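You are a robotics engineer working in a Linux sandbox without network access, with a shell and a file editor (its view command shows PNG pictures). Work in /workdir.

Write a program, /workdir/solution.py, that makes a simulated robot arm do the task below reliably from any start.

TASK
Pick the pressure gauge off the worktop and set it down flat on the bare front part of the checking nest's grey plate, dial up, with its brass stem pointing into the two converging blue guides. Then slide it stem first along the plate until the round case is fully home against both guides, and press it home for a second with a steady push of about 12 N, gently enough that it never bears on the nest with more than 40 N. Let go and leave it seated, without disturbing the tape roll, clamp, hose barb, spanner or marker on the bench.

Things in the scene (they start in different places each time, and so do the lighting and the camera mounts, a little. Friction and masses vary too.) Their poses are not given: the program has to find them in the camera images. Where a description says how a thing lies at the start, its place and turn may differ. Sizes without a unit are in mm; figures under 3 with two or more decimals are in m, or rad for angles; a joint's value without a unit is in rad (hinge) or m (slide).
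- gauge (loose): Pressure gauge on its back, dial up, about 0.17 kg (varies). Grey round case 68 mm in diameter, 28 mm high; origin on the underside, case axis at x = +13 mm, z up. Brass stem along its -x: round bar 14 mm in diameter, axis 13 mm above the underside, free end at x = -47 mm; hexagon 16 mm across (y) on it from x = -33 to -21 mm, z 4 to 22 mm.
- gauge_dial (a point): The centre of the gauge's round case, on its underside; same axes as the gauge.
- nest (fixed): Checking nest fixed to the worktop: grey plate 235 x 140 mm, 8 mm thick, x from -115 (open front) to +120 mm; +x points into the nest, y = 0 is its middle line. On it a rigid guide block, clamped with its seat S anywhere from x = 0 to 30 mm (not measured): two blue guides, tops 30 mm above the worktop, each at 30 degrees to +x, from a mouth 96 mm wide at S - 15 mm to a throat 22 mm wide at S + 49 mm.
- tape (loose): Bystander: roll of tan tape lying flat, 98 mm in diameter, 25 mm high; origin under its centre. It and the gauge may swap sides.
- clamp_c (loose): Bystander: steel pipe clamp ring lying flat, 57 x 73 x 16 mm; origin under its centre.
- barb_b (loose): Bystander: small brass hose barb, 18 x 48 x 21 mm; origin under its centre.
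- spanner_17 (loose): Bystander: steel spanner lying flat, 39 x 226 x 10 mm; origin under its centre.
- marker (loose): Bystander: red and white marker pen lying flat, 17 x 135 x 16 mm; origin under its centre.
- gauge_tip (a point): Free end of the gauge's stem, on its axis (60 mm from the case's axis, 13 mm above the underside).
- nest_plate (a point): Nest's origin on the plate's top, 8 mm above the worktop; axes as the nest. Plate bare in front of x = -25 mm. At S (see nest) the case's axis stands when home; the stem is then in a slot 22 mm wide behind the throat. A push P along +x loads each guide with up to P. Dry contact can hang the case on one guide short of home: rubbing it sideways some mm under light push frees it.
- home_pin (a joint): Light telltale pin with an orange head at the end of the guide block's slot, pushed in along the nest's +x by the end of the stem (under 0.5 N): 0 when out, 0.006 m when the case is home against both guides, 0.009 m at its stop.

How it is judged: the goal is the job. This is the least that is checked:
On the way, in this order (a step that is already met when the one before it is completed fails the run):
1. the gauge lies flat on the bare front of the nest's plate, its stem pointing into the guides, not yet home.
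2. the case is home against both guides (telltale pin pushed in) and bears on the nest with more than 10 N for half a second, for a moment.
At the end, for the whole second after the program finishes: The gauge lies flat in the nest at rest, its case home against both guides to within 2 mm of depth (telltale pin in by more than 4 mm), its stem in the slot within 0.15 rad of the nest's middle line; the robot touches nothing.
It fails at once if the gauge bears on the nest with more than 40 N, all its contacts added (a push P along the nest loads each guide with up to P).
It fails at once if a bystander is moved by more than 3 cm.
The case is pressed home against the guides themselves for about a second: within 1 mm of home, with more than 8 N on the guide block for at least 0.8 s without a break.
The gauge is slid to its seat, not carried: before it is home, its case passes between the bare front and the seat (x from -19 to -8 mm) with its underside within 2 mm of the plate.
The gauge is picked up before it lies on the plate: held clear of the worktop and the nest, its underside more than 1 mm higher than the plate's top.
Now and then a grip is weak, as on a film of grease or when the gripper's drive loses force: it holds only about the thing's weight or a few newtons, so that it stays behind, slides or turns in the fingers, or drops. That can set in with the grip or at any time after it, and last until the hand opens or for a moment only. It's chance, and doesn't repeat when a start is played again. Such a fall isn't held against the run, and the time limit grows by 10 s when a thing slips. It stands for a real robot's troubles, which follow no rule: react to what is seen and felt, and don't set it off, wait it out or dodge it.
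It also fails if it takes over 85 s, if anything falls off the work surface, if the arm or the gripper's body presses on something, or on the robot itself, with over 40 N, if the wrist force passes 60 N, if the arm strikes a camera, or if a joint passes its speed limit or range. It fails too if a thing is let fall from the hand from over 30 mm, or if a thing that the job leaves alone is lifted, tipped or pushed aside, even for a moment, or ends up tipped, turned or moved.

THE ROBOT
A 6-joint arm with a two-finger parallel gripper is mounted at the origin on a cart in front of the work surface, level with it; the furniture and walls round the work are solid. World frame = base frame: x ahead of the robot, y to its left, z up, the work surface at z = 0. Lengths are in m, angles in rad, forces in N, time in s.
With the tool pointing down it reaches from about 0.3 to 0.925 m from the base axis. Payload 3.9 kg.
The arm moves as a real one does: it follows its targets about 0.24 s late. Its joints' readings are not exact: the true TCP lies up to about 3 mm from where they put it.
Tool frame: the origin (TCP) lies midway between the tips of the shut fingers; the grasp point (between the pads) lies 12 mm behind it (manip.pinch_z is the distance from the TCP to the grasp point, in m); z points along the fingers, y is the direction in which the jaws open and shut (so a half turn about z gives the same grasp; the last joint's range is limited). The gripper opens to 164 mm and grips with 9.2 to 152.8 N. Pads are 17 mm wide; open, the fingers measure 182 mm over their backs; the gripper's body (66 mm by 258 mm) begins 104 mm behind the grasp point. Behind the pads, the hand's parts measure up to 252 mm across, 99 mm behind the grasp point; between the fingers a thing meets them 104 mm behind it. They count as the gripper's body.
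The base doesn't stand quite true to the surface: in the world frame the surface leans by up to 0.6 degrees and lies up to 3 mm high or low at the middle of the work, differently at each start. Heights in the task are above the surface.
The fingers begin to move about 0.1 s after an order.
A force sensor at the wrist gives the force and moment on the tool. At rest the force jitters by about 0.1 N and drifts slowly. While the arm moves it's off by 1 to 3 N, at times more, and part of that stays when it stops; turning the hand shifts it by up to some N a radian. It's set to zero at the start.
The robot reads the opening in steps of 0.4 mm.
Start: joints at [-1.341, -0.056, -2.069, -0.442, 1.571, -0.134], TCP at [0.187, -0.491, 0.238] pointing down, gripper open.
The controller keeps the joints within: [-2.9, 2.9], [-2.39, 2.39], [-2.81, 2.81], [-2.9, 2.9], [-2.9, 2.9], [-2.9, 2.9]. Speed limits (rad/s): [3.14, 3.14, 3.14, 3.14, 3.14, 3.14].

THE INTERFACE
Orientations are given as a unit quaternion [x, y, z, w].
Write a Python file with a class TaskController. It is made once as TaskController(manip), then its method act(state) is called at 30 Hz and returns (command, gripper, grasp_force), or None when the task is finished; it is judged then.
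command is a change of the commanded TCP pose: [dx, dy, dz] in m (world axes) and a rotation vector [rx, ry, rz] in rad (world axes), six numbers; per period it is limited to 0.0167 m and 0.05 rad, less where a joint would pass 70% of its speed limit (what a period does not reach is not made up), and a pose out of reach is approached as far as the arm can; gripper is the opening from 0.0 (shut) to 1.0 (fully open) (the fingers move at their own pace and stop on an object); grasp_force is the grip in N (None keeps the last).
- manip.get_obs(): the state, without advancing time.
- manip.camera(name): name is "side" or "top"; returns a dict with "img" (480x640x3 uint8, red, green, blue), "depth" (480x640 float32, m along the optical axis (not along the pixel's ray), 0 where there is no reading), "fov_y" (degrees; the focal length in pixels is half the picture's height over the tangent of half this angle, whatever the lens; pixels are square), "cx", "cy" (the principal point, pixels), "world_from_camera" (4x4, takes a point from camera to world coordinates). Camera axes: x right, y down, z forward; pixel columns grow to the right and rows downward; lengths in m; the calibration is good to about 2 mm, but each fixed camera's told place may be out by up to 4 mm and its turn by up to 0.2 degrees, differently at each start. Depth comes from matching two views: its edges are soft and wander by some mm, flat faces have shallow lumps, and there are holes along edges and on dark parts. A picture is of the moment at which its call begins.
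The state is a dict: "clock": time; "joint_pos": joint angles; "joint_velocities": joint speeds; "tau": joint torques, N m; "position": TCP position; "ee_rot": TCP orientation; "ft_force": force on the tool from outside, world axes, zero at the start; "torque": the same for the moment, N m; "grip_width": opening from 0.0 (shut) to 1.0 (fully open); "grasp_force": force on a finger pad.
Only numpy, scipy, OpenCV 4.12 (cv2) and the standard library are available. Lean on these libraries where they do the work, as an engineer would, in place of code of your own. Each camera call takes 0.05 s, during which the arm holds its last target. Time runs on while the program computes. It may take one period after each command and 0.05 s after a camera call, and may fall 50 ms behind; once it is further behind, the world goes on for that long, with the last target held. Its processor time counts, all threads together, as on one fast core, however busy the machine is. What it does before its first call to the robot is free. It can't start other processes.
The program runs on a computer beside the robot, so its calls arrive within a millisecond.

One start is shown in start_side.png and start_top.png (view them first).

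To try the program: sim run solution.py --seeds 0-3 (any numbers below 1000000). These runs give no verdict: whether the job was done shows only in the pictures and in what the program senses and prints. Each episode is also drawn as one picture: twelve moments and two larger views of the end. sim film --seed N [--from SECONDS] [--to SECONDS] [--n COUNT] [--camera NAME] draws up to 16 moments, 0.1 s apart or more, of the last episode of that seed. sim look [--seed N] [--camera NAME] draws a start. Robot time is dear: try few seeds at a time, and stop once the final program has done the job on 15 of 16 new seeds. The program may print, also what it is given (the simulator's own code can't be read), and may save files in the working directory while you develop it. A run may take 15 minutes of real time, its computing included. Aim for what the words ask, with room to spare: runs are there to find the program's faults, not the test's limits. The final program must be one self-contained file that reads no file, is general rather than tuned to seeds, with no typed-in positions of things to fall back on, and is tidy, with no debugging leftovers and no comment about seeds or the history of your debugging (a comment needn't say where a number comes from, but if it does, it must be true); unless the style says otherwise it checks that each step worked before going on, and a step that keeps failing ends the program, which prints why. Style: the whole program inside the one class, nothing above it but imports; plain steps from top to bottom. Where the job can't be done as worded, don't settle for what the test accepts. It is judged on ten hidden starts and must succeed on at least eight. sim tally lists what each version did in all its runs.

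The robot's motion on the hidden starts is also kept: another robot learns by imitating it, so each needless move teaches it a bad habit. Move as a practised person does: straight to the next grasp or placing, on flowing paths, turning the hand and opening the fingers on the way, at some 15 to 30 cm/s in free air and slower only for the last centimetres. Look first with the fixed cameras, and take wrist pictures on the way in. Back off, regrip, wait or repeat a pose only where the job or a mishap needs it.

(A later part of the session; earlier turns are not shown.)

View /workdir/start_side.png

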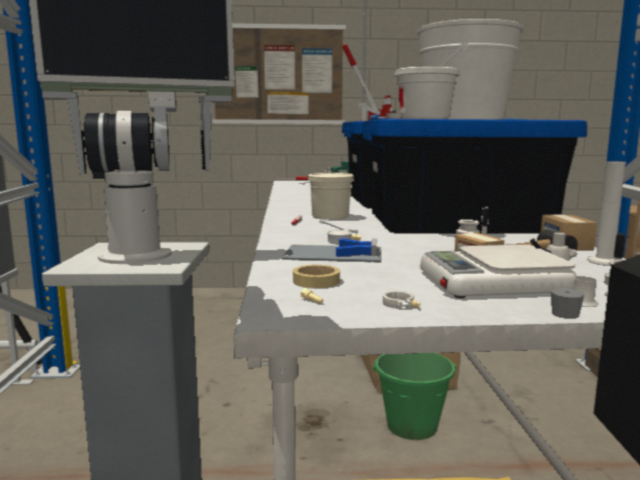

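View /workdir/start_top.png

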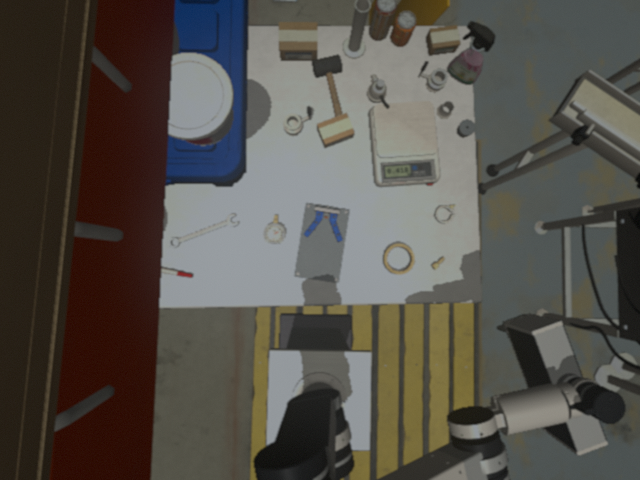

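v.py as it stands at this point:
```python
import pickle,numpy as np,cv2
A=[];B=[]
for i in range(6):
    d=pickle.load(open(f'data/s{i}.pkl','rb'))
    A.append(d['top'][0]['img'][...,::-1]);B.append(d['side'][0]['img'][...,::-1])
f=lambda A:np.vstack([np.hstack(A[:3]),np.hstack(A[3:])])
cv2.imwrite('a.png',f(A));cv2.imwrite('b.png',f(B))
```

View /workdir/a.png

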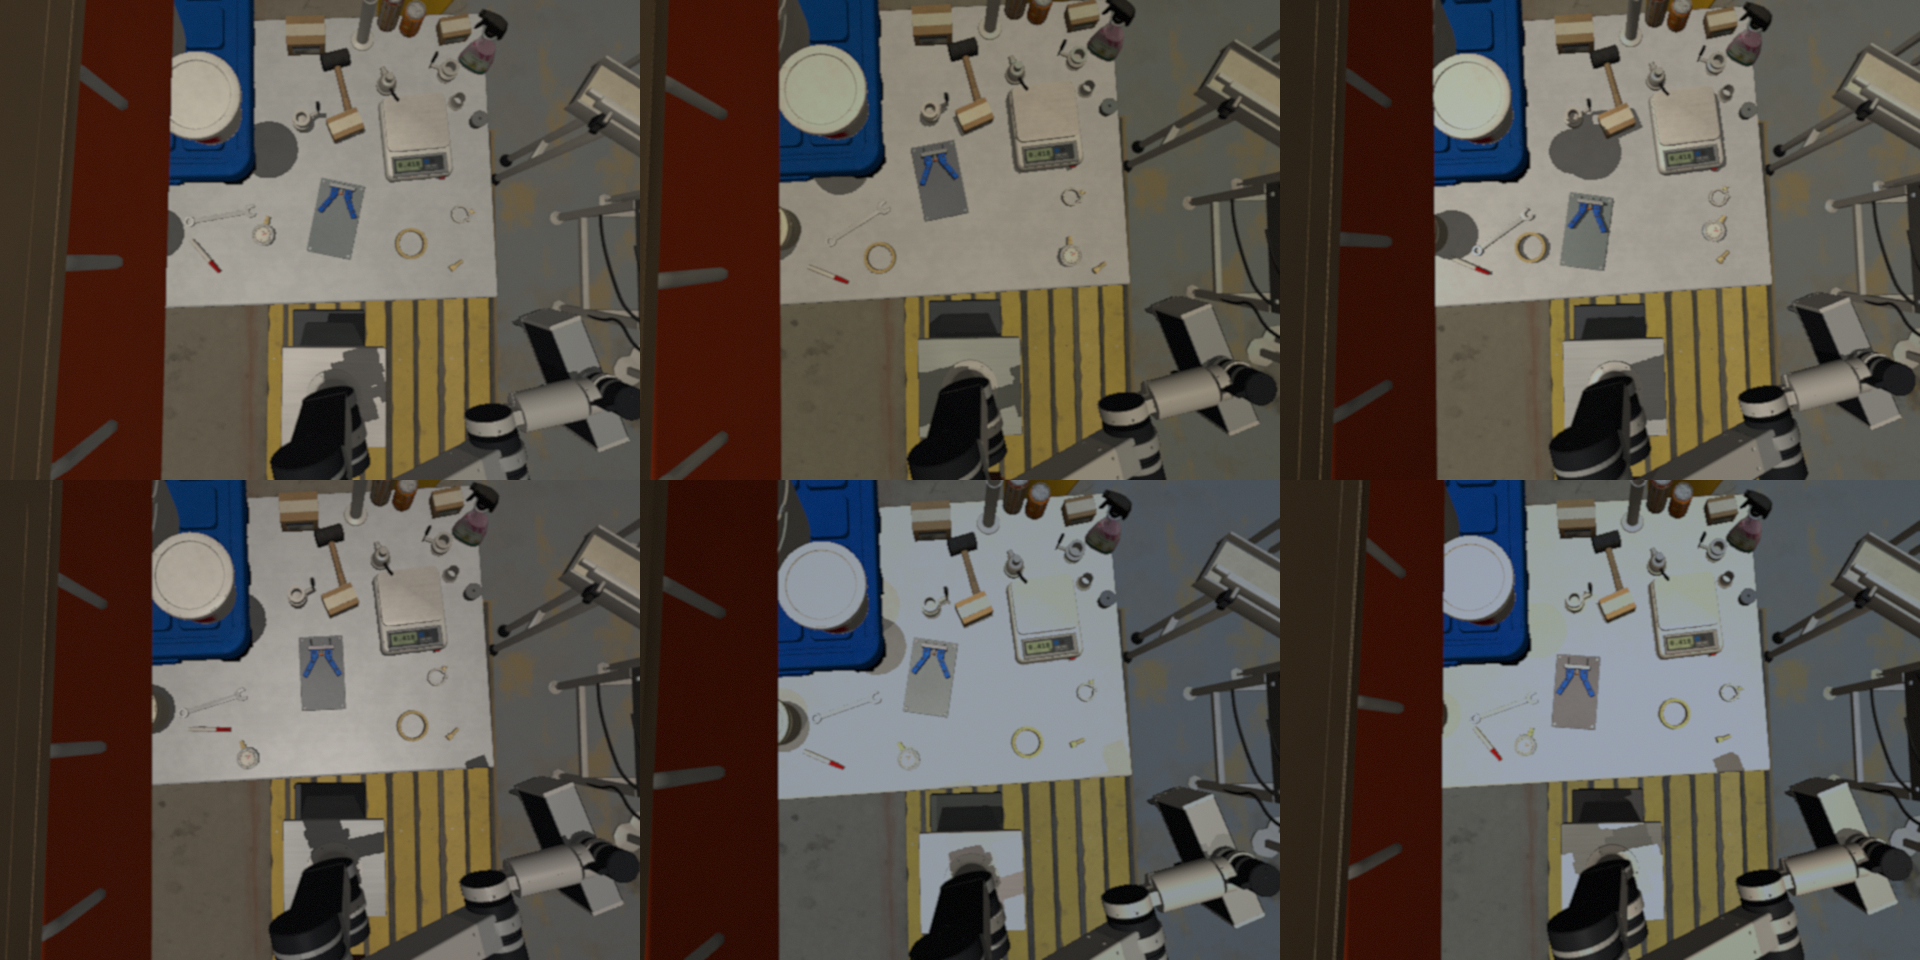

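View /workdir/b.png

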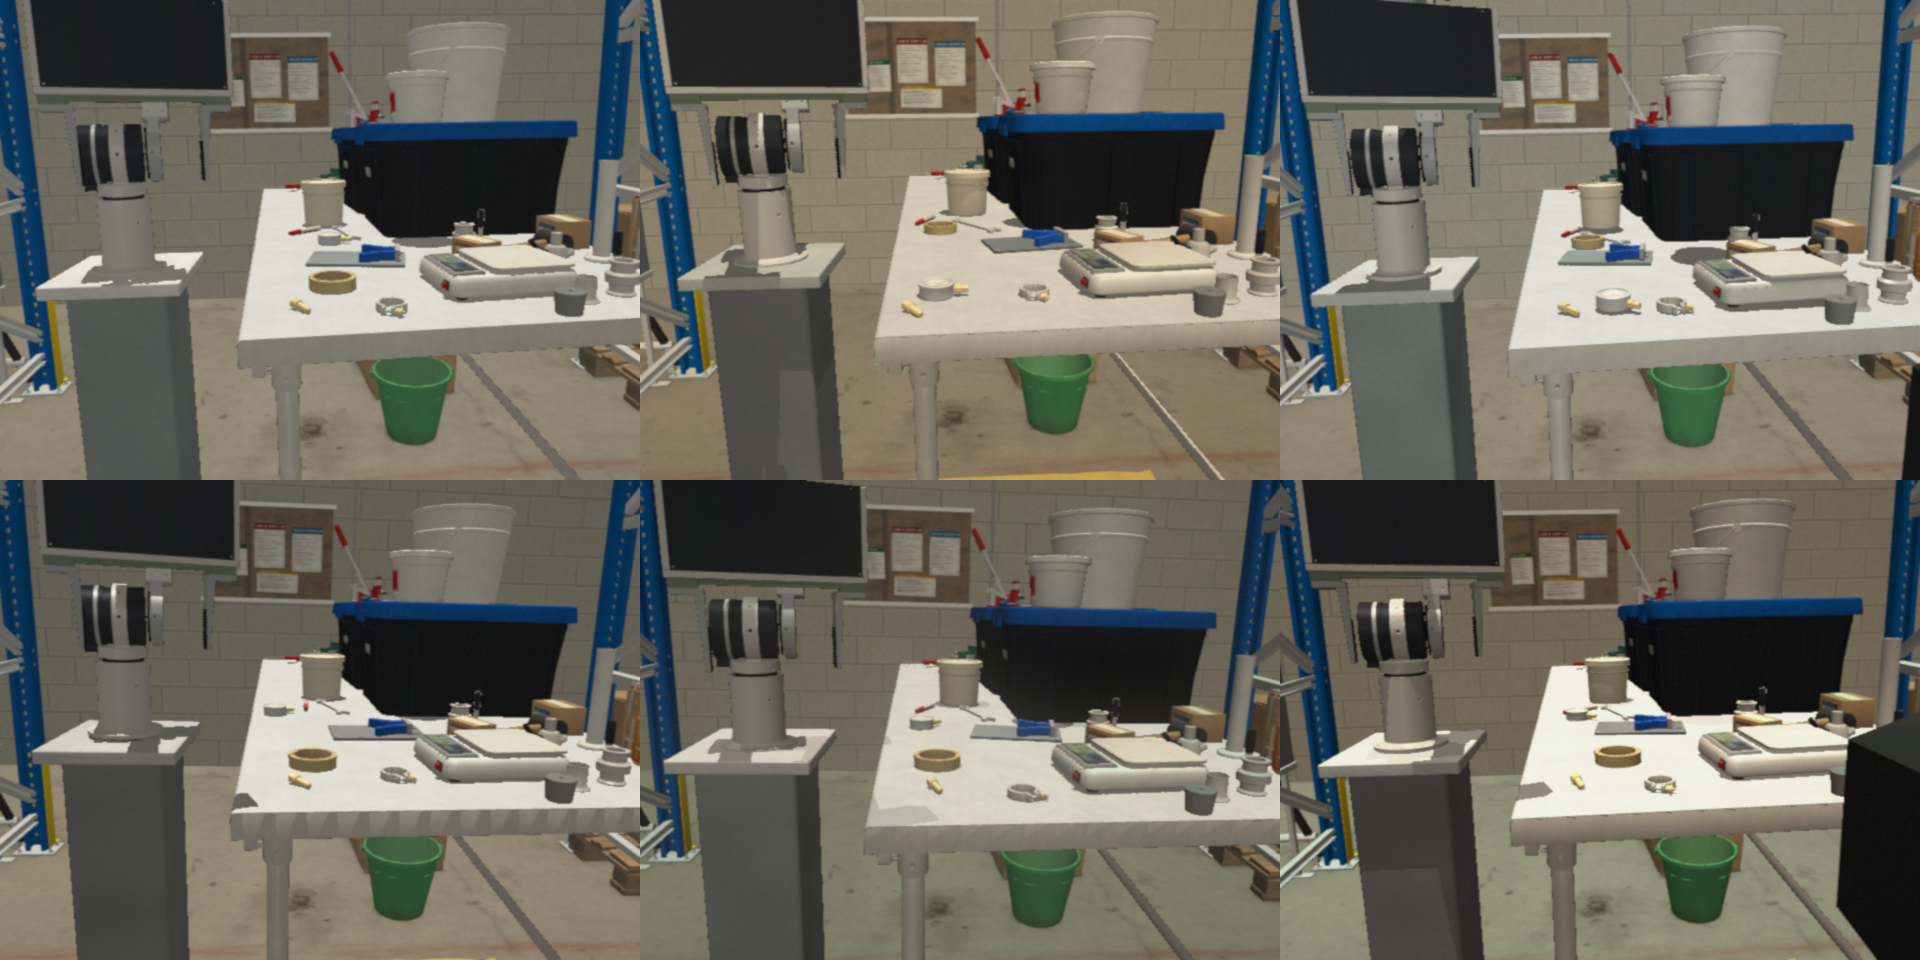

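```bash
cd /workdir; cat > v.py <<'E'
import pickle,numpy as np,cv2
def cloud(c,dep):
    f=240/np.tan(np.radians(c['fov_y'])/2);v,u=np.mgrid[:480,:640]
    P=np.stack([(u-c['cx'])/f*dep,(v-c['cy'])/f*dep,dep],-1);T=c['world_from_camera']
    return P@T[:3,:3].T+T[:3,3]
G=[(264,234),(430,255),(435,230),(248,276),(268,277),(246,264)]
N=[(336,218),(300,182),(306,230),(322,192),(291,198),(296,212)]
rows=[];rows2=[]
for i in range(6):
    d=pickle.load(open(f'data/s{i}.pkl','rb'))
    c=d['top'][0]; D=np.array([x['depth'] for x in d['top']]);I=np.array([x['img'] for x in d['top']]).astype(float)
    P=cloud(c,D[0]); m=(abs(P[...,2])<.015)&(P[...,0]>.3)&(P[...,0]<.9)&(D[0]>0)
    for k in range(4):
        A=np.c_[P[m][:,:2],np.ones(m.sum())];w=np.linalg.lstsq(A,P[m][:,2],rcond=None)[0]
        h=P[...,2]-P[...,:2]@w[:2]-w[2]; m&=abs(h)<2.5*h[m].std()
    print(i,w,h[m].std(),'temporal',np.median(D.std(0)[m]),I.std(0)[m].mean(),P[G[i][1],G[i][0]],P[N[i][1],N[i][0]])
    hc=cv2.applyColorMap(np.clip((h+.008)/.048*255,0,255).astype(np.uint8),cv2.COLORMAP_TURBO);hc[D[0]==0]=0
    im=np.clip(I.mean(0)*1.4,0,255).astype(np.uint8)[...,::-1]
    cr=lambda a,p,r,it:cv2.resize(a[p[1]-r:p[1]+r,p[0]-r:p[0]+r],(320,320),interpolation=it)
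    rows.append(np.vstack([cr(im,G[i],26,2),cr(hc,G[i],26,0),cr(im,N[i],46,2),cr(hc,N[i],46,0)]))
cv2.imwrite('a.png',np.hstack(rows))
E
python3 v.py
```

View /workdir/a.png

```text
0 [0.00019191 0.00629214 0.00276076] 0.003248479685341695 temporal 0.002426707 0.6037601493149694 [0.50122491 0.21665745 0.03144588] [ 0.55335089 -0.00513536  0.00934273]
1 [-0.00737634  0.00230677  0.00651921] 0.0032553557768350656 temporal 0.0024091988 0.6135802936667873 [ 0.40074607 -0.31034038  0.03112639] [0.63485602 0.08388658 0.0100626 ]
2 [0.0031043  0.00893664 0.0031727 ] 0.003211235081379873 temporal 0.002474289 0.6044824856754559 [ 0.48747675 -0.32776536  0.02524383] [0.50059334 0.07620267 0.00667601]
3 [ 9.44908490e-03  3.97453393e-05 -5.10669747e-03] 0.003320151982279162 temporal 0.0024637377 0.5957004554927375 [0.35436335 0.25916919 0.0193419 ] [0.61593179 0.0251091  0.01041116]
4 [-0.00729386 -0.00072399  0.00228898] 0.00325580833434273 temporal 0.0024117527 0.5945338026900059 [0.3823782  0.18556594 0.02210959] [0.62569545 0.10937145 0.0048587 ]
5 [-0.00135676  0.00915984 -0.00239933] 0.0033722326585359148 temporal 0.0025085802 0.5887146105627004 [0.40226791 0.26186038 0.02579419] [0.56428171 0.10427871 0.00932005]
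```

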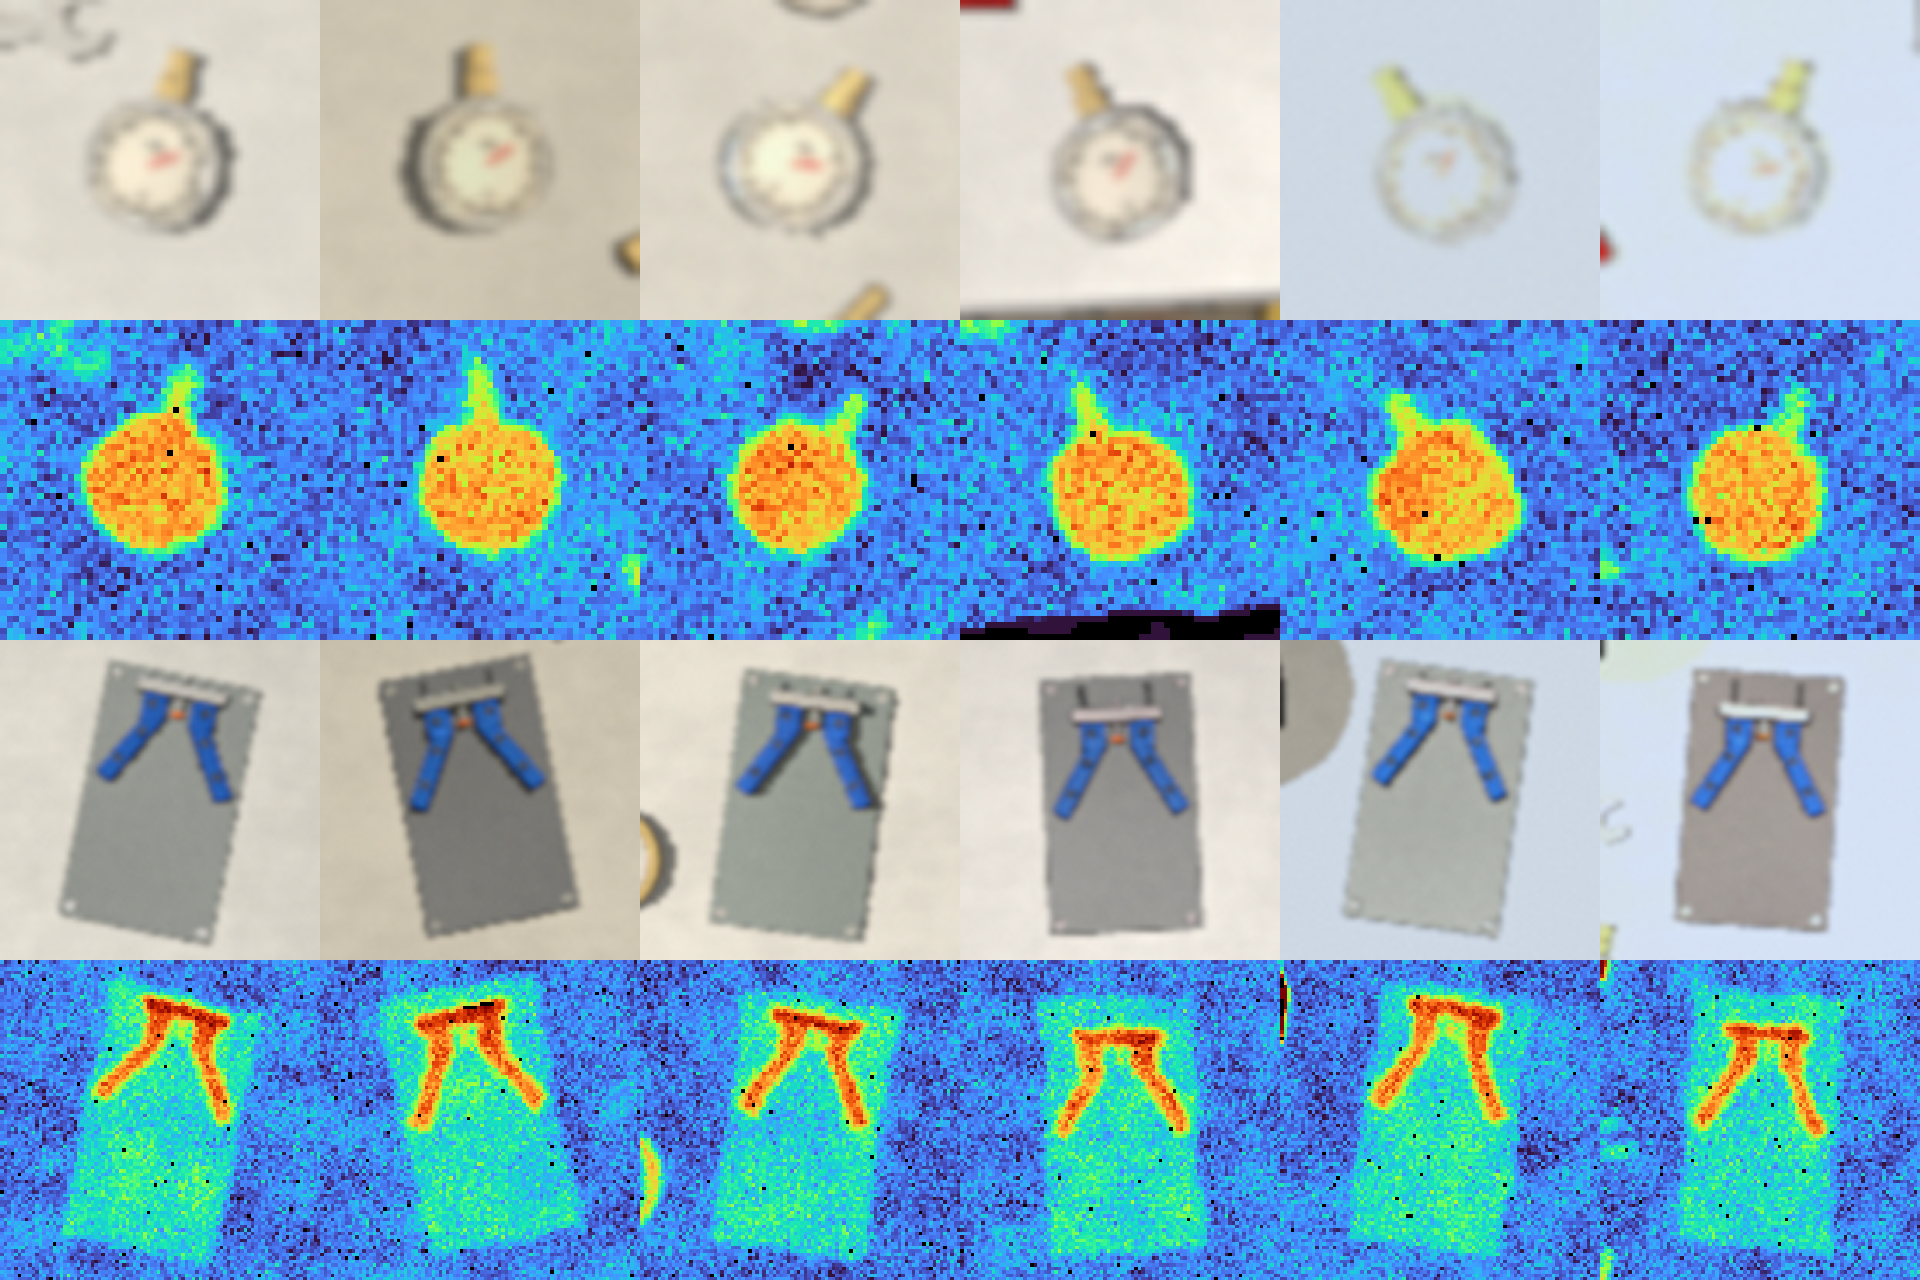

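```bash
cd /workdir; cat > per.py <<'E'
import cv2
import numpy as np
from scipy import ndimage, optimize
class P:
    CELL=0.002
    def look(self, name, count):
        shots = [self.manip.camera(name) for _ in range(count)]
        view = dict(shots[0])
        view["img"] = np.mean([s["img"] for s in shots], axis=0, dtype=np.float32)
        view["focal"] = 240 / np.tan(np.radians(view["fov_y"]) / 2)
        depths = np.array([s["depth"] for s in shots])
        depth = depths.sum(0) / np.maximum((depths > 0).sum(0), 1)
        depth = np.where(depth > 0, depth, cv2.medianBlur(depth.astype(np.float32), 5))
        row, col = np.indices(depth.shape)
        rays = np.dstack([(col - view["cx"]) / view["focal"], (row - view["cy"]) / view["focal"], np.ones(depth.shape)])
        pose = view["world_from_camera"]
        view["points"] = (rays * depth[..., None]) @ pose[:3, :3].T + pose[:3, 3]
        return view
    def fit(self, view):
        p = view["points"][::3, ::3].reshape(-1, 3)
        p = p[(p[:, 0] > 0.3) & (p[:, 0] < 0.925)]
        plane = np.zeros(3)
        for band in (0.015, 0.008, 0.005, 0.005):
            q = p[abs(p[:, 2] - p[:, :2] @ plane[:2] - plane[2]) < band]
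            plane = np.linalg.lstsq(np.c_[q[:, :2], np.ones(len(q))], q[:, 2], rcond=None)[0]
        self.plane=plane
    def top_z(self, xy): return xy @ self.plane[:2] + self.plane[2]
    def sample(self, view, layer, xy, height):
        pose = view["world_from_camera"]
        p = (np.dstack([xy, self.top_z(xy) + height]) - pose[:3, 3]) @ pose[:3, :3]
        px = p[..., :2] / p[..., 2:] * view["focal"] + [view["cx"], view["cy"]]
        return cv2.remap(layer.astype(np.float32,copy=False), px.astype(np.float32), None, cv2.INTER_CUBIC)
E
cat > v2.py <<'E'
from per import *
import pickle
G=[(264,234),(430,255),(435,230),(248,276),(268,277),(246,264)]
N=[(336,218),(300,182),(306,230),(322,192),(291,198),(296,212)]
class M:
    def __init__(s,d): s.d=d;s.i=0
    def camera(s,n): s.i+=1; return s.d[n][s.i%5]
cols=[]
for i in range(6):
    p=P();p.manip=M(pickle.load(open(f'data/s{i}.pkl','rb')));v=p.look('top',3);p.fit(v)
    s=p.look('side',3)
    H=v['points'][...,2]-p.top_z(v['points'][...,:2])
    c=v['points'][G[i][1],G[i][0],:2]
    for k in range(3):
        m=(np.linalg.norm(v['points'][...,:2]-c,axis=2)<.038)&(H>.02);c=v['points'][m][:,:2].mean(0)
    sp=s['points'].reshape(-1,3);sh=sp[:,2]-p.top_z(sp[:,:2]);r=np.linalg.norm(sp[:,:2]-c,axis=1)
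    print(c,np.median(H[m]),'side table',np.median(sh[(r<.12)&(r>.06)&(abs(sh)<.012)]))
    a=np.linspace(.07,-.07,320);g=np.dstack(np.meshgrid(a,a,indexing='ij'))
    o=p.sample(v,v['img'],g+c,.028);o=np.clip((o-o.mean())*3+160,0,255).astype(np.uint8)
    cv2.circle(o,(160,160),int(34/140*320),(255,0,0));cv2.circle(o,(160,160),2,(255,0,0))
    n=v['points'][N[i][1],N[i][0],:2]+[.05,0]
    im=v['img'];S=im.sum(2)+1
    o2=np.clip(p.sample(v,im,g*1.143+n,.025)*1.5,0,255).astype(np.uint8)
    y=p.sample(v,((im[...,0]+im[...,1])/2-im[...,2])/S,g+c,.016);y-=np.median(y)
    b=p.sample(v,(im[...,2]-im[...,0])/S,g*1.143+n,.025);print(y.max(),b.max(),np.median(b))
    gr=lambda x:np.dstack([np.clip(x,0,255).astype(np.uint8)]*3)
    cols.append(np.vstack([o,gr(y*1500+40),o2,gr(b*400+30)]))
cv2.imwrite('a.png',np.hstack(cols)[...,::-1])
E
python3 v2.py
```

View /workdir/a.png

```text
[0.50227156 0.22166807] 0.025175623234578153 side table 0.0003999672881217823
0.12396573 0.48592186 -0.009141534
[ 0.40110724 -0.31444213] 0.025347767286659568 side table -0.0026050783220210763
0.12121161 0.47900322 -0.018702025
[ 0.48697775 -0.32366116] 0.026448529787965597 side table -0.0032939717843466264
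0.11963235 0.44219384 -0.009729268
[0.34974568 0.26158126] 0.025238493066801503 side table -0.007838127703082842
0.128476 0.40248597 -0.009823549
[0.37709125 0.18277867] 0.025919849161806393 side table 0.005347767385852165
0.14414972 0.46587718 -0.0027573889
[0.39751296 0.26503567] 0.024821148328404836 side table 0.003881858520087455
0.15938695 0.43458223 -0.009475625
```

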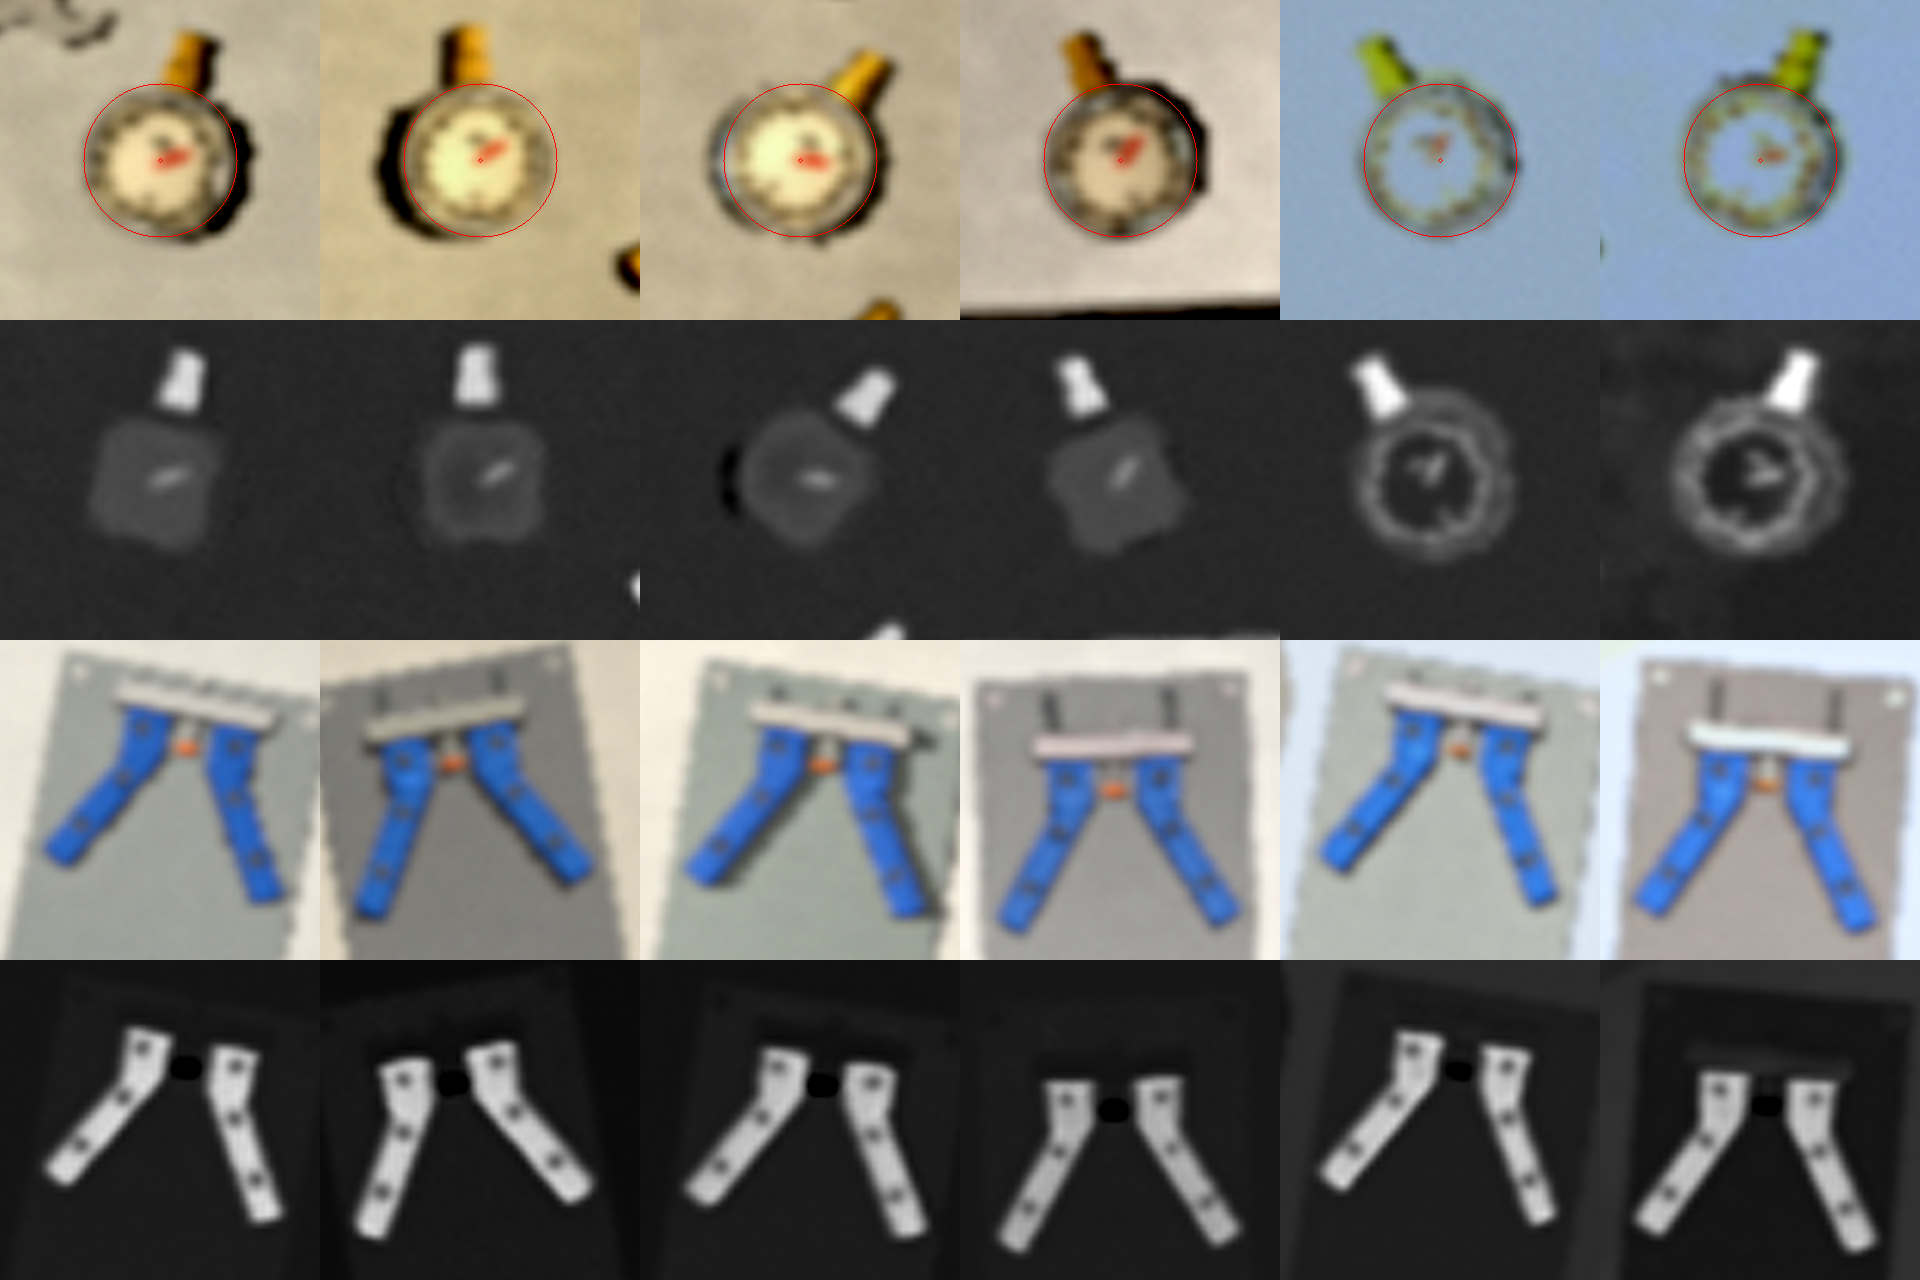

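```bash
cd /workdir; cat > solution.py <<'E'
import cv2
import numpy as np
from scipy import ndimage, optimize
from scipy.interpolate import BSpline
from scipy.spatial.transform import Rotation


class TaskController:
    """Sets the gauge on the nest's plate and pushes it home with two fingertips."""

    # The robot (m, s, N).
    PERIOD = 1 / 30
    LAG = 0.24
    FULL_OPENING = 0.164
    PAD_WIDTH = 0.017
    # The gauge and the nest.
    CASE_RADIUS = 0.034
    CASE_HEIGHT = 0.028
    PLATE_HEIGHT = 0.008
    # How the job is done.
    GRIP_FORCE = 20.0
    GRIP_HEIGHT = 0.009
    CLEAR_OPENING = 0.092
    PUSH_OPENING = 0.032
    SET_DOWN_X = -0.060
    PRESS_FORCE = 12.0

    def __init__(self, manip):
        self.manip = manip
        self.steps = self.run()
        self.opening = self.FULL_OPENING
        self.grip_force = self.GRIP_FORCE
        self.target = None
        self.forces = []

    def act(self, state):
        self.state = state
        self.tcp = np.array(state["position"])
        self.forces.append(np.array(state["ft_force"]))
        if self.target is None:
            self.target = self.tcp.copy()
            self.attitude = Rotation.from_quat(state["ee_rot"])
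            self.yaw = self.heading(self.attitude.apply([1, 0, 0]))
        last_target, last_attitude = self.target.copy(), self.attitude
        try:
            next(self.steps)
        except StopIteration:
            return None
        except RuntimeError as reason:
            print("Stopped:", reason)
            return None
        self.attitude = Rotation.from_euler("xz", [np.pi, self.yaw])
        turn = (self.attitude * last_attitude.inv()).as_rotvec()
        return np.r_[self.target - last_target, turn], self.opening / self.FULL_OPENING, self.grip_force

    # ---- The job

    def run(self):
        view = self.look("top", 3)
        self.find_worktop(view)
        self.find_nest(view)
        centre, stem, base = self.find_gauge(view)
        print(centre, stem, base, self.seat, self.nest_yaw, self.seat_x)
        grasp = self.above(centre, base + self.GRIP_HEIGHT)
        up = np.array([0, 0, 1.])
        mid = (self.target + grasp) / 2
        mid[:2] *= max(1, 0.42 / np.linalg.norm(mid[:2]))
        mid[2] = 0.2
        self.opening = self.CLEAR_OPENING
        yield from self.move([mid, grasp + .14 * up, grasp + 0.06 * up, grasp], stem)
        yield from self.wait(.25)
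        self.opening = 0
        yield from self.wait(.8)
        ax = np.r_[self.unit(self.nest_yaw), 0]; ax[2] = ax[:2] @ self.plane[:2]
        side = np.r_[self.unit(self.nest_yaw + np.pi / 2), 0]
        spot = self.above(self.seat + (self.SET_DOWN_X - self.seat_x) * ax[:2], self.PLATE_HEIGHT + self.GRIP_HEIGHT)
        yield from self.move([grasp + .06 * up, spot + .05 * up, spot + .006 * up], self.nest_yaw)
        yield from self.wait(.4)
        zero = self.force(5)
        for _ in range(150):
            self.target[2] -= .004 * self.PERIOD
            yield
            if self.force(1)[2] - zero[2] > 3: break
        print('touch', self.tcp - spot, self.state['clock'])
        yield from self.wait(.5)
        self.opening = .084
        yield from self.wait(.4)
        self.snap('rel')
        yield from self.move([self.target - .048 * ax + .001 * up], self.nest_yaw)
        self.opening = self.PUSH_OPENING
        yield from self.wait(.7)
        self.snap('behind')
        home = self.seat - ax[:2] * (.030 + .0085)
        d = (home - self.target[:2]) @ ax[:2]
        yield from self.move([self.target + (d - .02) * ax], self.nest_yaw, .05)
        yield from self.wait(.3)
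        zero = self.force(5)
        for i in range(330):
            f = self.force(1) - zero
            self.target += ax * np.clip((12 + f @ ax) * .0003, -.004, .004) * self.PERIOD + side * (f @ side) * .0003 * self.PERIOD
            yield
        print('home err', (self.tcp[:2] - home) @ ax[:2], (self.tcp[:2] - home) @ side[:2])
        self.snap('home')
        yield from self.move([self.target - .02 * ax, self.target - .03 * ax + .06 * up], self.nest_yaw)
        yield from self.wait(.3)
        self.snap('up')

    # ---- Moving and feeling

    def move(self, points, yaw, speed=0.28, end_speed=0.0):
        """Follows a smooth curve that is shaped by the points and ends on the last one."""
        points = np.vstack([self.target, points])
        degree = min(2, len(points) - 1)
        knots = np.r_[np.zeros(degree), np.linspace(0, 1, len(points) - degree + 1), np.ones(degree)]
        path = BSpline(knots, points, degree)(np.linspace(0, 1, 200))
        lengths = np.r_[0, np.cumsum(np.linalg.norm(np.diff(path, axis=0), axis=1))]
        first_yaw, done, pace = self.yaw, 0.0, 0.0
        while done < lengths[-1]:
            pace = min(speed, pace + 0.7 * self.PERIOD, np.sqrt(end_speed ** 2 + 0.7 * (lengths[-1] - done)))
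            done += pace * self.PERIOD
            self.target = np.array([np.interp(done, lengths, axis) for axis in path.T])
            share = min(1.0, done / (0.85 * lengths[-1]))
            self.yaw = first_yaw + (yaw - first_yaw) * share ** 2 * (3 - 2 * share)
            yield

    def wait(self, seconds):
        for _ in range(round(seconds / self.PERIOD)):
            yield

    def force(self, samples):
        return np.mean(self.forces[-samples:], axis=0)

    # ---- Seeing

    def look(self, name, count):
        """Averages a few pictures and adds the world point behind each pixel."""
        shots = [self.manip.camera(name) for _ in range(count)]
        view = dict(shots[0])
        view["img"] = np.mean([shot["img"] for shot in shots], axis=0, dtype=np.float32)
        depths = np.array([shot["depth"] for shot in shots])
        depth = (depths.sum(0) / np.maximum((depths > 0).sum(0), 1)).astype(np.float32)
        depth = np.where(depth > 0, depth, cv2.medianBlur(depth, 5))
        view["focal"] = focal = len(depth) / 2 / np.tan(np.radians(view["fov_y"]) / 2)
        row, col = np.indices(depth.shape)
        local = np.dstack([(col - view["cx"]) / focal * depth, (row - view["cy"]) / focal * depth, depth])
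        view["points"] = cv2.transform(local, view["world_from_camera"][:3])
        return view

    def sample(self, view, layer, xy, height):
        """Reads a picture layer at a 2D array of places at some height over the worktop."""
        pose = view["world_from_camera"]
        local = (np.dstack([xy, self.worktop(xy) + height]) - pose[:3, 3]) @ pose[:3, :3]
        pixels = local[..., :2] / local[..., 2:] * view["focal"] + [view["cx"], view["cy"]]
        return ndimage.map_coordinates(layer, [pixels[..., 1], pixels[..., 0]], order=1)

    def heights(self, view):
        return view["points"][..., 2] - self.worktop(view["points"][..., :2])

    def find_worktop(self, view):
        points = view["points"][::3, ::3].reshape(-1, 3)
        points = points[(points[:, 0] > 0.3) & (points[:, 0] < 0.925)]
        self.plane = np.zeros(3)
        for band in (0.015, 0.008, 0.005, 0.004, 0.004):
            near = points[abs(points[:, 2] - self.worktop(points[:, :2])) < band]
            if len(near) < 500:
                raise RuntimeError("the worktop is not in sight")
            self.plane = np.linalg.lstsq(np.c_[near[:, :2], np.ones(len(near))], near[:, 2], rcond=None)[0]

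    def find_nest(self, view):
        """Finds the seat and the nest's heading from the blue guides, and the seat's place on the plate."""
        img, heights = view["img"], self.heights(view)
        blue = (img[..., 2] - img[..., 0]) / (img.sum(2) + 1)
        mask = (blue > 0.25) & (heights > 0.012) & (heights < 0.04) & (view["points"][..., 0] > 0.3)
        if mask.sum() < 80:
            raise RuntimeError("the nest's guides are not in sight")
        places = view["points"][mask][:, :2]
        middle = places[cv2.blur(mask.astype(np.float32), (41, 41))[mask].argmax()]
        middle = places[np.linalg.norm(places - middle, axis=1) < 0.12].mean(0)
        xy = middle + self.grid(0.08, 0.002)
        seen = self.sample(view, blue, xy, 0.022).ravel()

        def misfit(pose):
            x = (xy - pose[:2]) @ self.unit(pose[2])
            y = abs((xy - pose[:2]) @ self.unit(pose[2] + np.pi / 2))
            along = (x + 0.015) * 0.866 - (y - 0.048) * 0.5
            across = (x + 0.015) * 0.5 + (y - 0.048) * 0.866
            guide = np.minimum.reduce([along, 0.074 - along, across, self.T[0] - across])
            slot = np.minimum.reduce([x - 0.049, self.T[1] - x, y - 0.011, self.T[2] - y])
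            shape = np.tanh(np.maximum(guide, slot) / 0.002)
            return 1 - np.corrcoef(shape.ravel(), seen)[0, 1]

        guess = min((np.r_[middle - 0.036 * self.unit(a), a] for a in np.arange(-np.pi, np.pi, 0.2)), key=misfit)
        simplex = np.vstack([guess, guess + np.diag([0.003, 0.003, 0.06])])
        fit = optimize.minimize(misfit, guess, method="Nelder-Mead", options={"initial_simplex": simplex, "xatol": 5e-4})
        if fit.fun > 0.3:
            raise RuntimeError("nothing blue has the shape of the nest's guides")
        self.seat, self.nest_yaw = fit.x[:2], fit.x[2]
        self.fun = fit.fun

        x, y = np.meshgrid(np.arange(-0.17, -0.09, 0.001), np.arange(-0.055, 0.056, 0.003))
        strip = self.seat + x[..., None] * self.unit(self.nest_yaw) + y[..., None] * self.unit(self.nest_yaw + np.pi / 2)
        profile = np.median(self.sample(view, heights, strip, self.PLATE_HEIGHT), axis=0)
        halfway = (profile[:20].mean() + profile[-20:].mean()) / 2
        front_edge = x[0, np.cumsum(profile - halfway).argmin()]
        self.seat_x = np.clip(-0.115 - front_edge, 0.0, 0.03)

    T = (0.014, 0.075, 0.033)

    def find_gauge(self, view):
        """Returns the case's centre, the stem's heading and the height that the gauge rests at."""
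        img, heights = view["img"], self.heights(view)
        yellow = (img[..., :2].mean(2) - img[..., 2]) / (img.sum(2) + 1)
        xy = self.grid(0.6, 0.004)[60:260] + [0.6, 0.0]
        level = self.sample(view, heights, xy, self.CASE_HEIGHT)
        radius = np.linalg.norm(self.grid(0.052, 0.004), axis=2)
        disc, ring = radius < 0.029, (radius > 0.04) & (radius < 0.05)
        score = (cv2.filter2D(1.0 * ((level > 0.019) & (level < 0.045)), -1, disc / disc.sum())
                 * cv2.filter2D(1.0 * (level < 0.017), -1, ring / ring.sum()))
        while score.max() > 0.6:
            centre = xy.reshape(-1, 2)[score.argmax()]
            best = score.max()
            score[np.linalg.norm(xy - centre, axis=2) < 0.05] = 0
            near = centre + self.grid(0.04, 0.002)
            tops = self.sample(view, heights, near, self.CASE_HEIGHT)
            case = (tops > 0.02) & (np.linalg.norm(near - centre, axis=2) < 0.038)
            base = self.PLATE_HEIGHT if np.median(tops[case]) > self.CASE_HEIGHT + 0.002 else 0.0
            c0 = near[case].mean(0)
            centre = self.centre_of_dial(view, c0, base)
            angles = np.arange(-np.pi, np.pi, np.pi / 180)
            rings = centre + np.arange(0.042, 0.057, 0.002)[:, None, None] * self.unit(angles)
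            brass = self.sample(view, yellow, rings, base + 0.014).mean(0)
            brass -= np.median(brass)
            raised = self.sample(view, heights, rings[:3], base + 0.018).mean(0) > base + 0.008
            peak = (brass * raised).argmax()
            print('cand', best, score.max(), centre - c0, brass[peak], np.median(tops[case]))
            if brass[peak] > 0.05:
                weight = np.maximum(brass - 0.3 * brass[peak], 0) * (np.cos(angles - angles[peak]) > np.cos(0.4))
                return centre, self.heading(weight @ self.unit(angles)), base
        raise RuntimeError("the gauge is not in sight, lying flat")

    def centre_of_dial(self, view, guess, base):
        """The point near the guess about which the dial's rings are sharpest."""
        grey = view["img"].mean(2)
        rings = np.arange(0.016, 0.032, 0.001)[:, None, None] * self.unit(np.arange(0, 2 * np.pi, np.pi / 24))
        for reach, step in ((0.004, 0.001), (0.001, 0.00025)):
            centres = (guess + self.grid(reach, step)).reshape(-1, 1, 2)
            seen = self.sample(view, grey, centres + rings.reshape(-1, 2), base + self.CASE_HEIGHT - 0.001)
            profiles = seen.reshape(len(centres), len(rings), -1).mean(2)
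            guess = centres[(np.diff(profiles) ** 2).sum(1).argmax(), 0]
        return guess

    # ---- Geometry

    def worktop(self, xy):
        return xy @ self.plane[:2] + self.plane[2]

    def above(self, xy, height):
        return np.r_[xy, self.worktop(xy) + height]

    @staticmethod
    def unit(angle):
        return np.stack([np.cos(angle), np.sin(angle)], axis=-1)

    @staticmethod
    def heading(vector):
        return np.arctan2(vector[1], vector[0])

    @staticmethod
    def grid(reach, step):
        ticks = np.arange(-reach, reach + step / 2, step)
        return np.dstack(np.meshgrid(ticks, ticks, indexing="ij"))
E
cat > t.py <<'E'
from solution import *
import pickle,time
class M:
    def __init__(s,d): s.d=d;s.i=0
    def camera(s,n): s.i+=1; return s.d[n][s.i%5]
cols=[];acc=[]
for i in range(6):
    p=TaskController(M(pickle.load(open(f'data/s{i}.pkl','rb'))));t=time.process_time();v=p.look('top',3);p.find_worktop(v);p.find_nest(v);c,a,b=p.find_gauge(v)
    print(time.process_time()-t,p.seat,p.nest_yaw,p.seat_x,p.fun,c,a,b)
    def o(c,a,r,h,lay=None):
        g=p.grid(r,r/160)[::-1,::-1];xy=c+g[...,:1]*p.unit(a)+g[...,1:]*p.unit(a+np.pi/2)
        return np.dstack([p.sample(v,v['img'][...,k],xy,h) for k in range(3)])
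    A=o(c,a,.07,.027);B=o(c,a,.07,.014);C=o(p.seat+.02*p.unit(p.nest_yaw),p.nest_yaw,.08,.022)
    acc.append((C[...,2]-C[...,0])/C.sum(2))
    ims=[np.clip((x-x.mean())*2+160,0,255).astype(np.uint8) for x in(A,B,C)]
    for x in ims: cv2.line(x,(160,0),(160,320),(255,0,0))
    cv2.circle(ims[0],(160,160),78,(255,0,0));cv2.circle(ims[0],(160,160),55,(255,0,0));cv2.circle(ims[2],(160,200),68,(255,0,0))
    cols.append(np.vstack(ims))
cv2.imwrite('a.png',np.hstack(cols)[...,::-1])
g=p.grid(.08,.0005)[::-1,::-1];m=np.mean(acc,0)
def f(q):
    x=g[...,0]+.02+q[3]/1000;y=abs(g[...,1]);q=q/1000
    al=(x+.015)*.866-(y-.048)*.5;ac=(x+.015)*.5+(y-.048)*.866
    s=np.tanh((q[4]+np.maximum(np.minimum.reduce([al,.074-al,ac,q[0]-ac]),np.minimum.reduce([x-.049,q[1]-x,y-.011,q[2]-y])))/.002)
    return 1-np.corrcoef(s.ravel(),m.ravel())[0,1]
r=optimize.minimize(f,[14,75,33,.5,.5],method='Powell');print(r.x,r.fun)
E
python3 t.py
```

View /workdir/a.png

```text
cand 0.9829545454545452 0.7199435180204409 [-0.0015   0.00175] 0.11527639 0.025078685140172335
0.09336300999999991 [ 0.57371367 -0.0081262 ] -0.19570860944463025 0.02299999999999998 0.05563363278479849 [0.50072141 0.22321959] -0.260007634167694 0.0
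cand 0.9829545454545449 0.7772996234534694 [-0.00025  0.00075] 0.11160377 0.02529650313898819
0.076303711 [0.64694184 0.08814903] 0.17785079628328454 0.007999999999999965 0.05667233196007948 [ 0.4007776  -0.31294251] -0.005630215377941005 0.0
cand 0.9943181818181814 0.8058768154921996 [0.00075 0.00125] 0.110708356 0.026513488105662175
0.073551103 [0.51140506 0.07190388] -0.15534538333880155 0.016999999999999973 0.07298607152850423 [ 0.4874968  -0.32217455] -0.7271081244690409 0.0
cand 0.988636363636363 0.7677514792899404 [-0.00125  0.0005 ] 0.1157478 0.02519773068270185
0.07250962400000005 [0.61464969 0.02602135] 0.0332484011200353 0.004999999999999963 0.049993652715948134 [0.34844916 0.26140012] 0.39004401047205206 0.0
cand 0.9886363636363634 0.8238636363636359 [-0.00275  0.0035 ] 0.13676184 0.025766358814390107
0.06835314700000006 [0.64525186 0.10916331] -0.17059429412765892 0.019999999999999976 0.05643248013321733 [0.37540475 0.18767351] 0.4699089799035081 0.0
cand 0.9999999999999997 0.8950376546530389 [0.00225 0.     ] 0.13786499 0.0248307472269309
0.06915466700000006 [0.56624622 0.10637992] -0.08872711145561796 0.00199999999999996 0.06801736608313813 [0.39969161 0.26498255] -0.3501028844136258 0.0
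[15.5733125  70.37332684 32.66967892 -0.90696804  0.46573307] 0.020143345622311015
```

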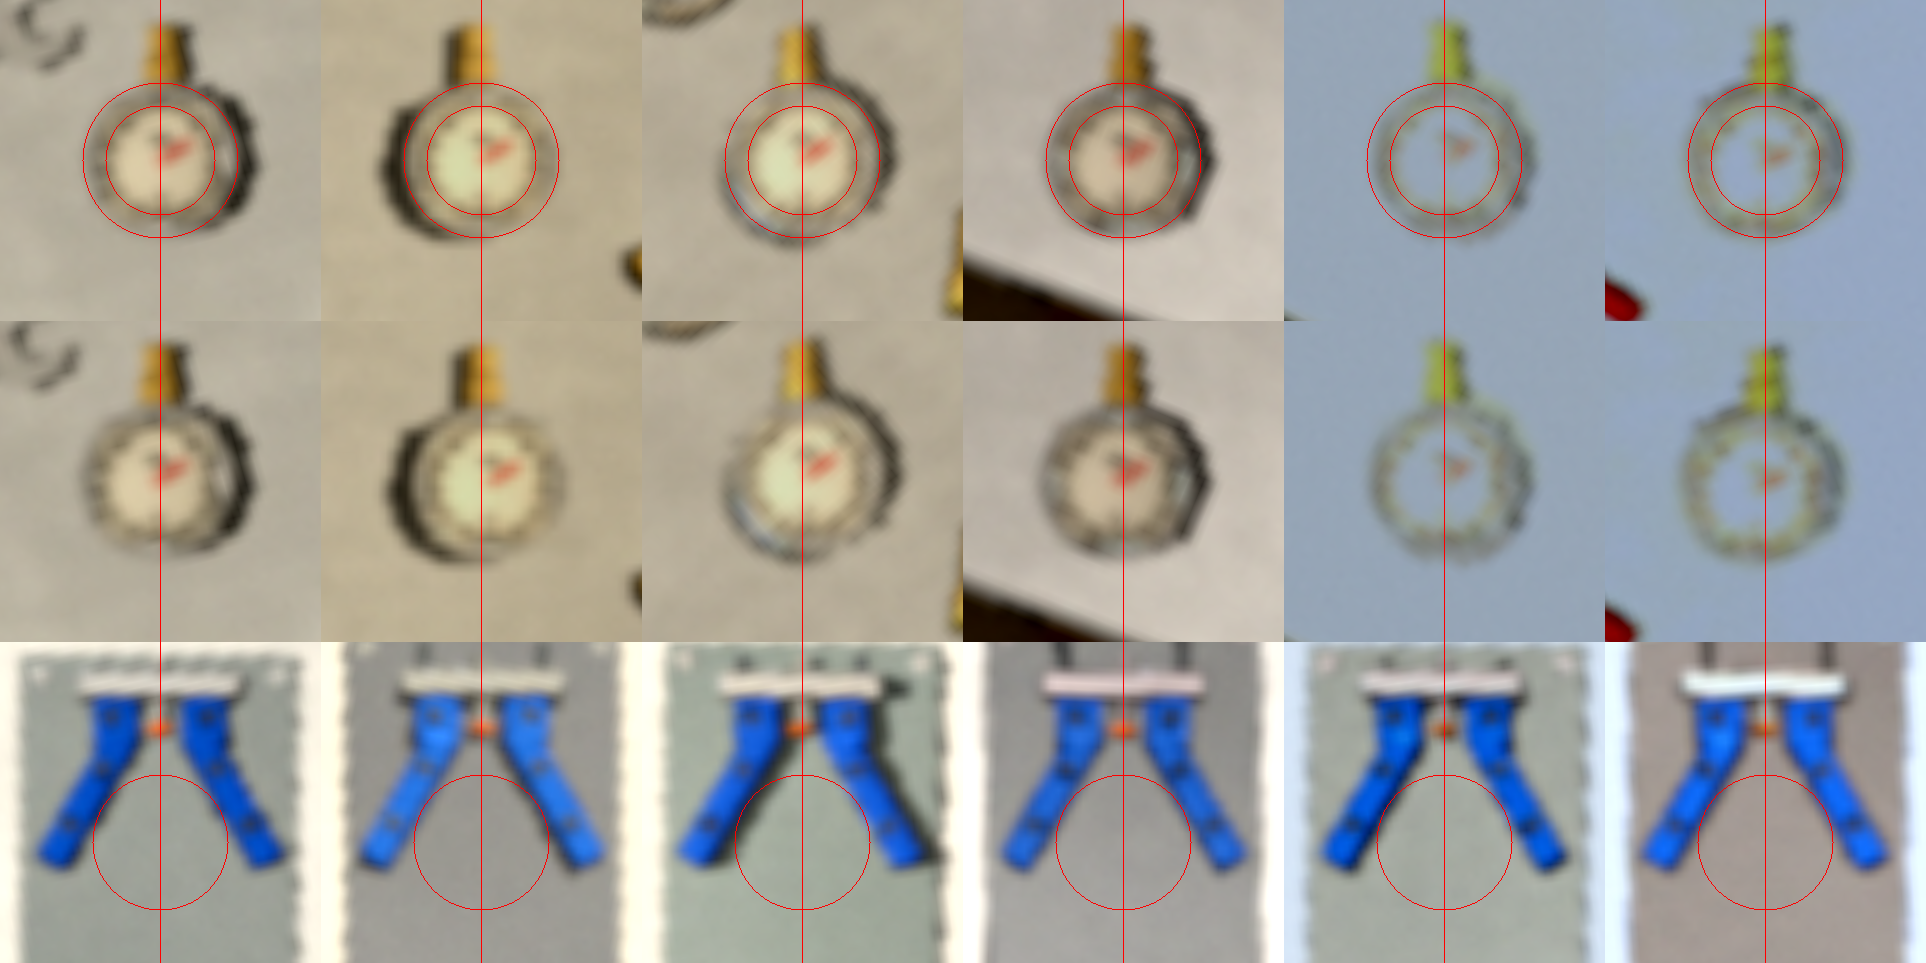

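```bash
cd /workdir; sed -i 's/self.T\[0\]/0.016/;s/self.T\[1\]/0.071/;s/self.T\[2\]/0.033/;/^    T = /,+1d' solution.py
cat > wrap.txt <<'E'

import pickle
Base=TaskController
class TaskController(Base):
    def __init__(s,m):
        Base.__init__(s,m); s.log=[]; s.snaps={}
    def snap(s,n): s.snaps[n]=(s.manip.camera('top'),s.manip.camera('side'),s.tcp.copy(),s.yaw)
    def act(s,st):
        r=Base.act(s,st)
        s.log.append(np.r_[st['clock'],st['position'],s.target,st['ft_force'],st['torque'],st['grip_width']*164,st['grasp_force'],s.yaw,st['joint_pos']])
        if r is None:
            k='%04d_%04d'%(s.seat[0]*1000,s.seat[1]*1000+500);print('log',k)
            pickle.dump(dict(log=np.array(s.log),snaps=s.snaps,seat=s.seat,yaw=s.nest_yaw,plane=s.plane),open('data/r%s.pkl'%k,'wb'))
        return r
E
cat > show.py <<'E'
import pickle,sys,numpy as np
d=pickle.load(open('data/r%s.pkl'%sys.argv[1],'rb'));L=d['log'];a=d['yaw'];R=np.array([[np.cos(a),-np.sin(a),0],[np.sin(a),np.cos(a),0],[0,0,1]]);o=np.r_[d['seat'],0]
t0,t1,k=float(sys.argv[2]),float(sys.argv[3]),int(sys.argv[4])
for r in L[(L[:,0]>=t0)&(L[:,0]<=t1)][::k]:
    print('%5.2f p %6.1f %6.1f %5.1f c %6.1f %6.1f %5.1f F %5.1f %5.1f %5.1f T %5.2f %5.2f %6.3f w %.1f g %.1f'%(r[0],*((r[1:4]-o)@R*1e3),*((r[4:7]-o)@R*1e3),*(r[7:10]@R),*(r[10:13]@R),r[13],r[14]))
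E
cat solution.py wrap.txt > dev.py; sim run dev.py --seeds 0-1; ls pics
```

```text
seed 0: ran (26.17 s, 0.06 s of it while the program computed)
  peaks (forces smoothed over 0.04 s; joint_speed as a share of its limit): {'wrist_N': 17.63, 'joint_speed': 0.23}
  printed:
    cand 0.9827864443249055 0.7411242603550291 [-0.0015  0.0015] 0.115735605 0.025677443329044744
    [0.50066322 0.223176  ] -0.2587490937869323 0.0 [ 0.57418735 -0.00816761] -0.19723490980278052 0.02399999999999998
    touch [ 0.00013117 -0.00040605  0.00111431] 8.475
    home err 0.0005304228100022841 -0.0008493285415921596
    log 0574_0491
seed 1: ran (25.15 s)
  peaks (forces smoothed over 0.04 s; joint_speed as a share of its limit): {'wrist_N': 16.25, 'joint_speed': 0.28}
  printed:
    cand 0.9886363636363634 0.8365384615384613 [0.00025 0.00075] 0.11206556 0.02489136559914139
    [ 0.40088268 -0.31304346] -0.0031603534515303377 0.0 [0.64771405 0.08823959] 0.1795384513076771 0.008999999999999966
    touch [ 0.00016708 -0.00020239 -0.00030198] 7.75
    home err -0.007734874219244376 6.0746080553719894e-05
    log 0647_0588
seed 0 drawn, picture: /workdir/pics/film_8_0.png
seed 1 drawn, picture: /workdir/pics/film_8_1.png
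2 run
film_8_0.png
film_8_1.png
```

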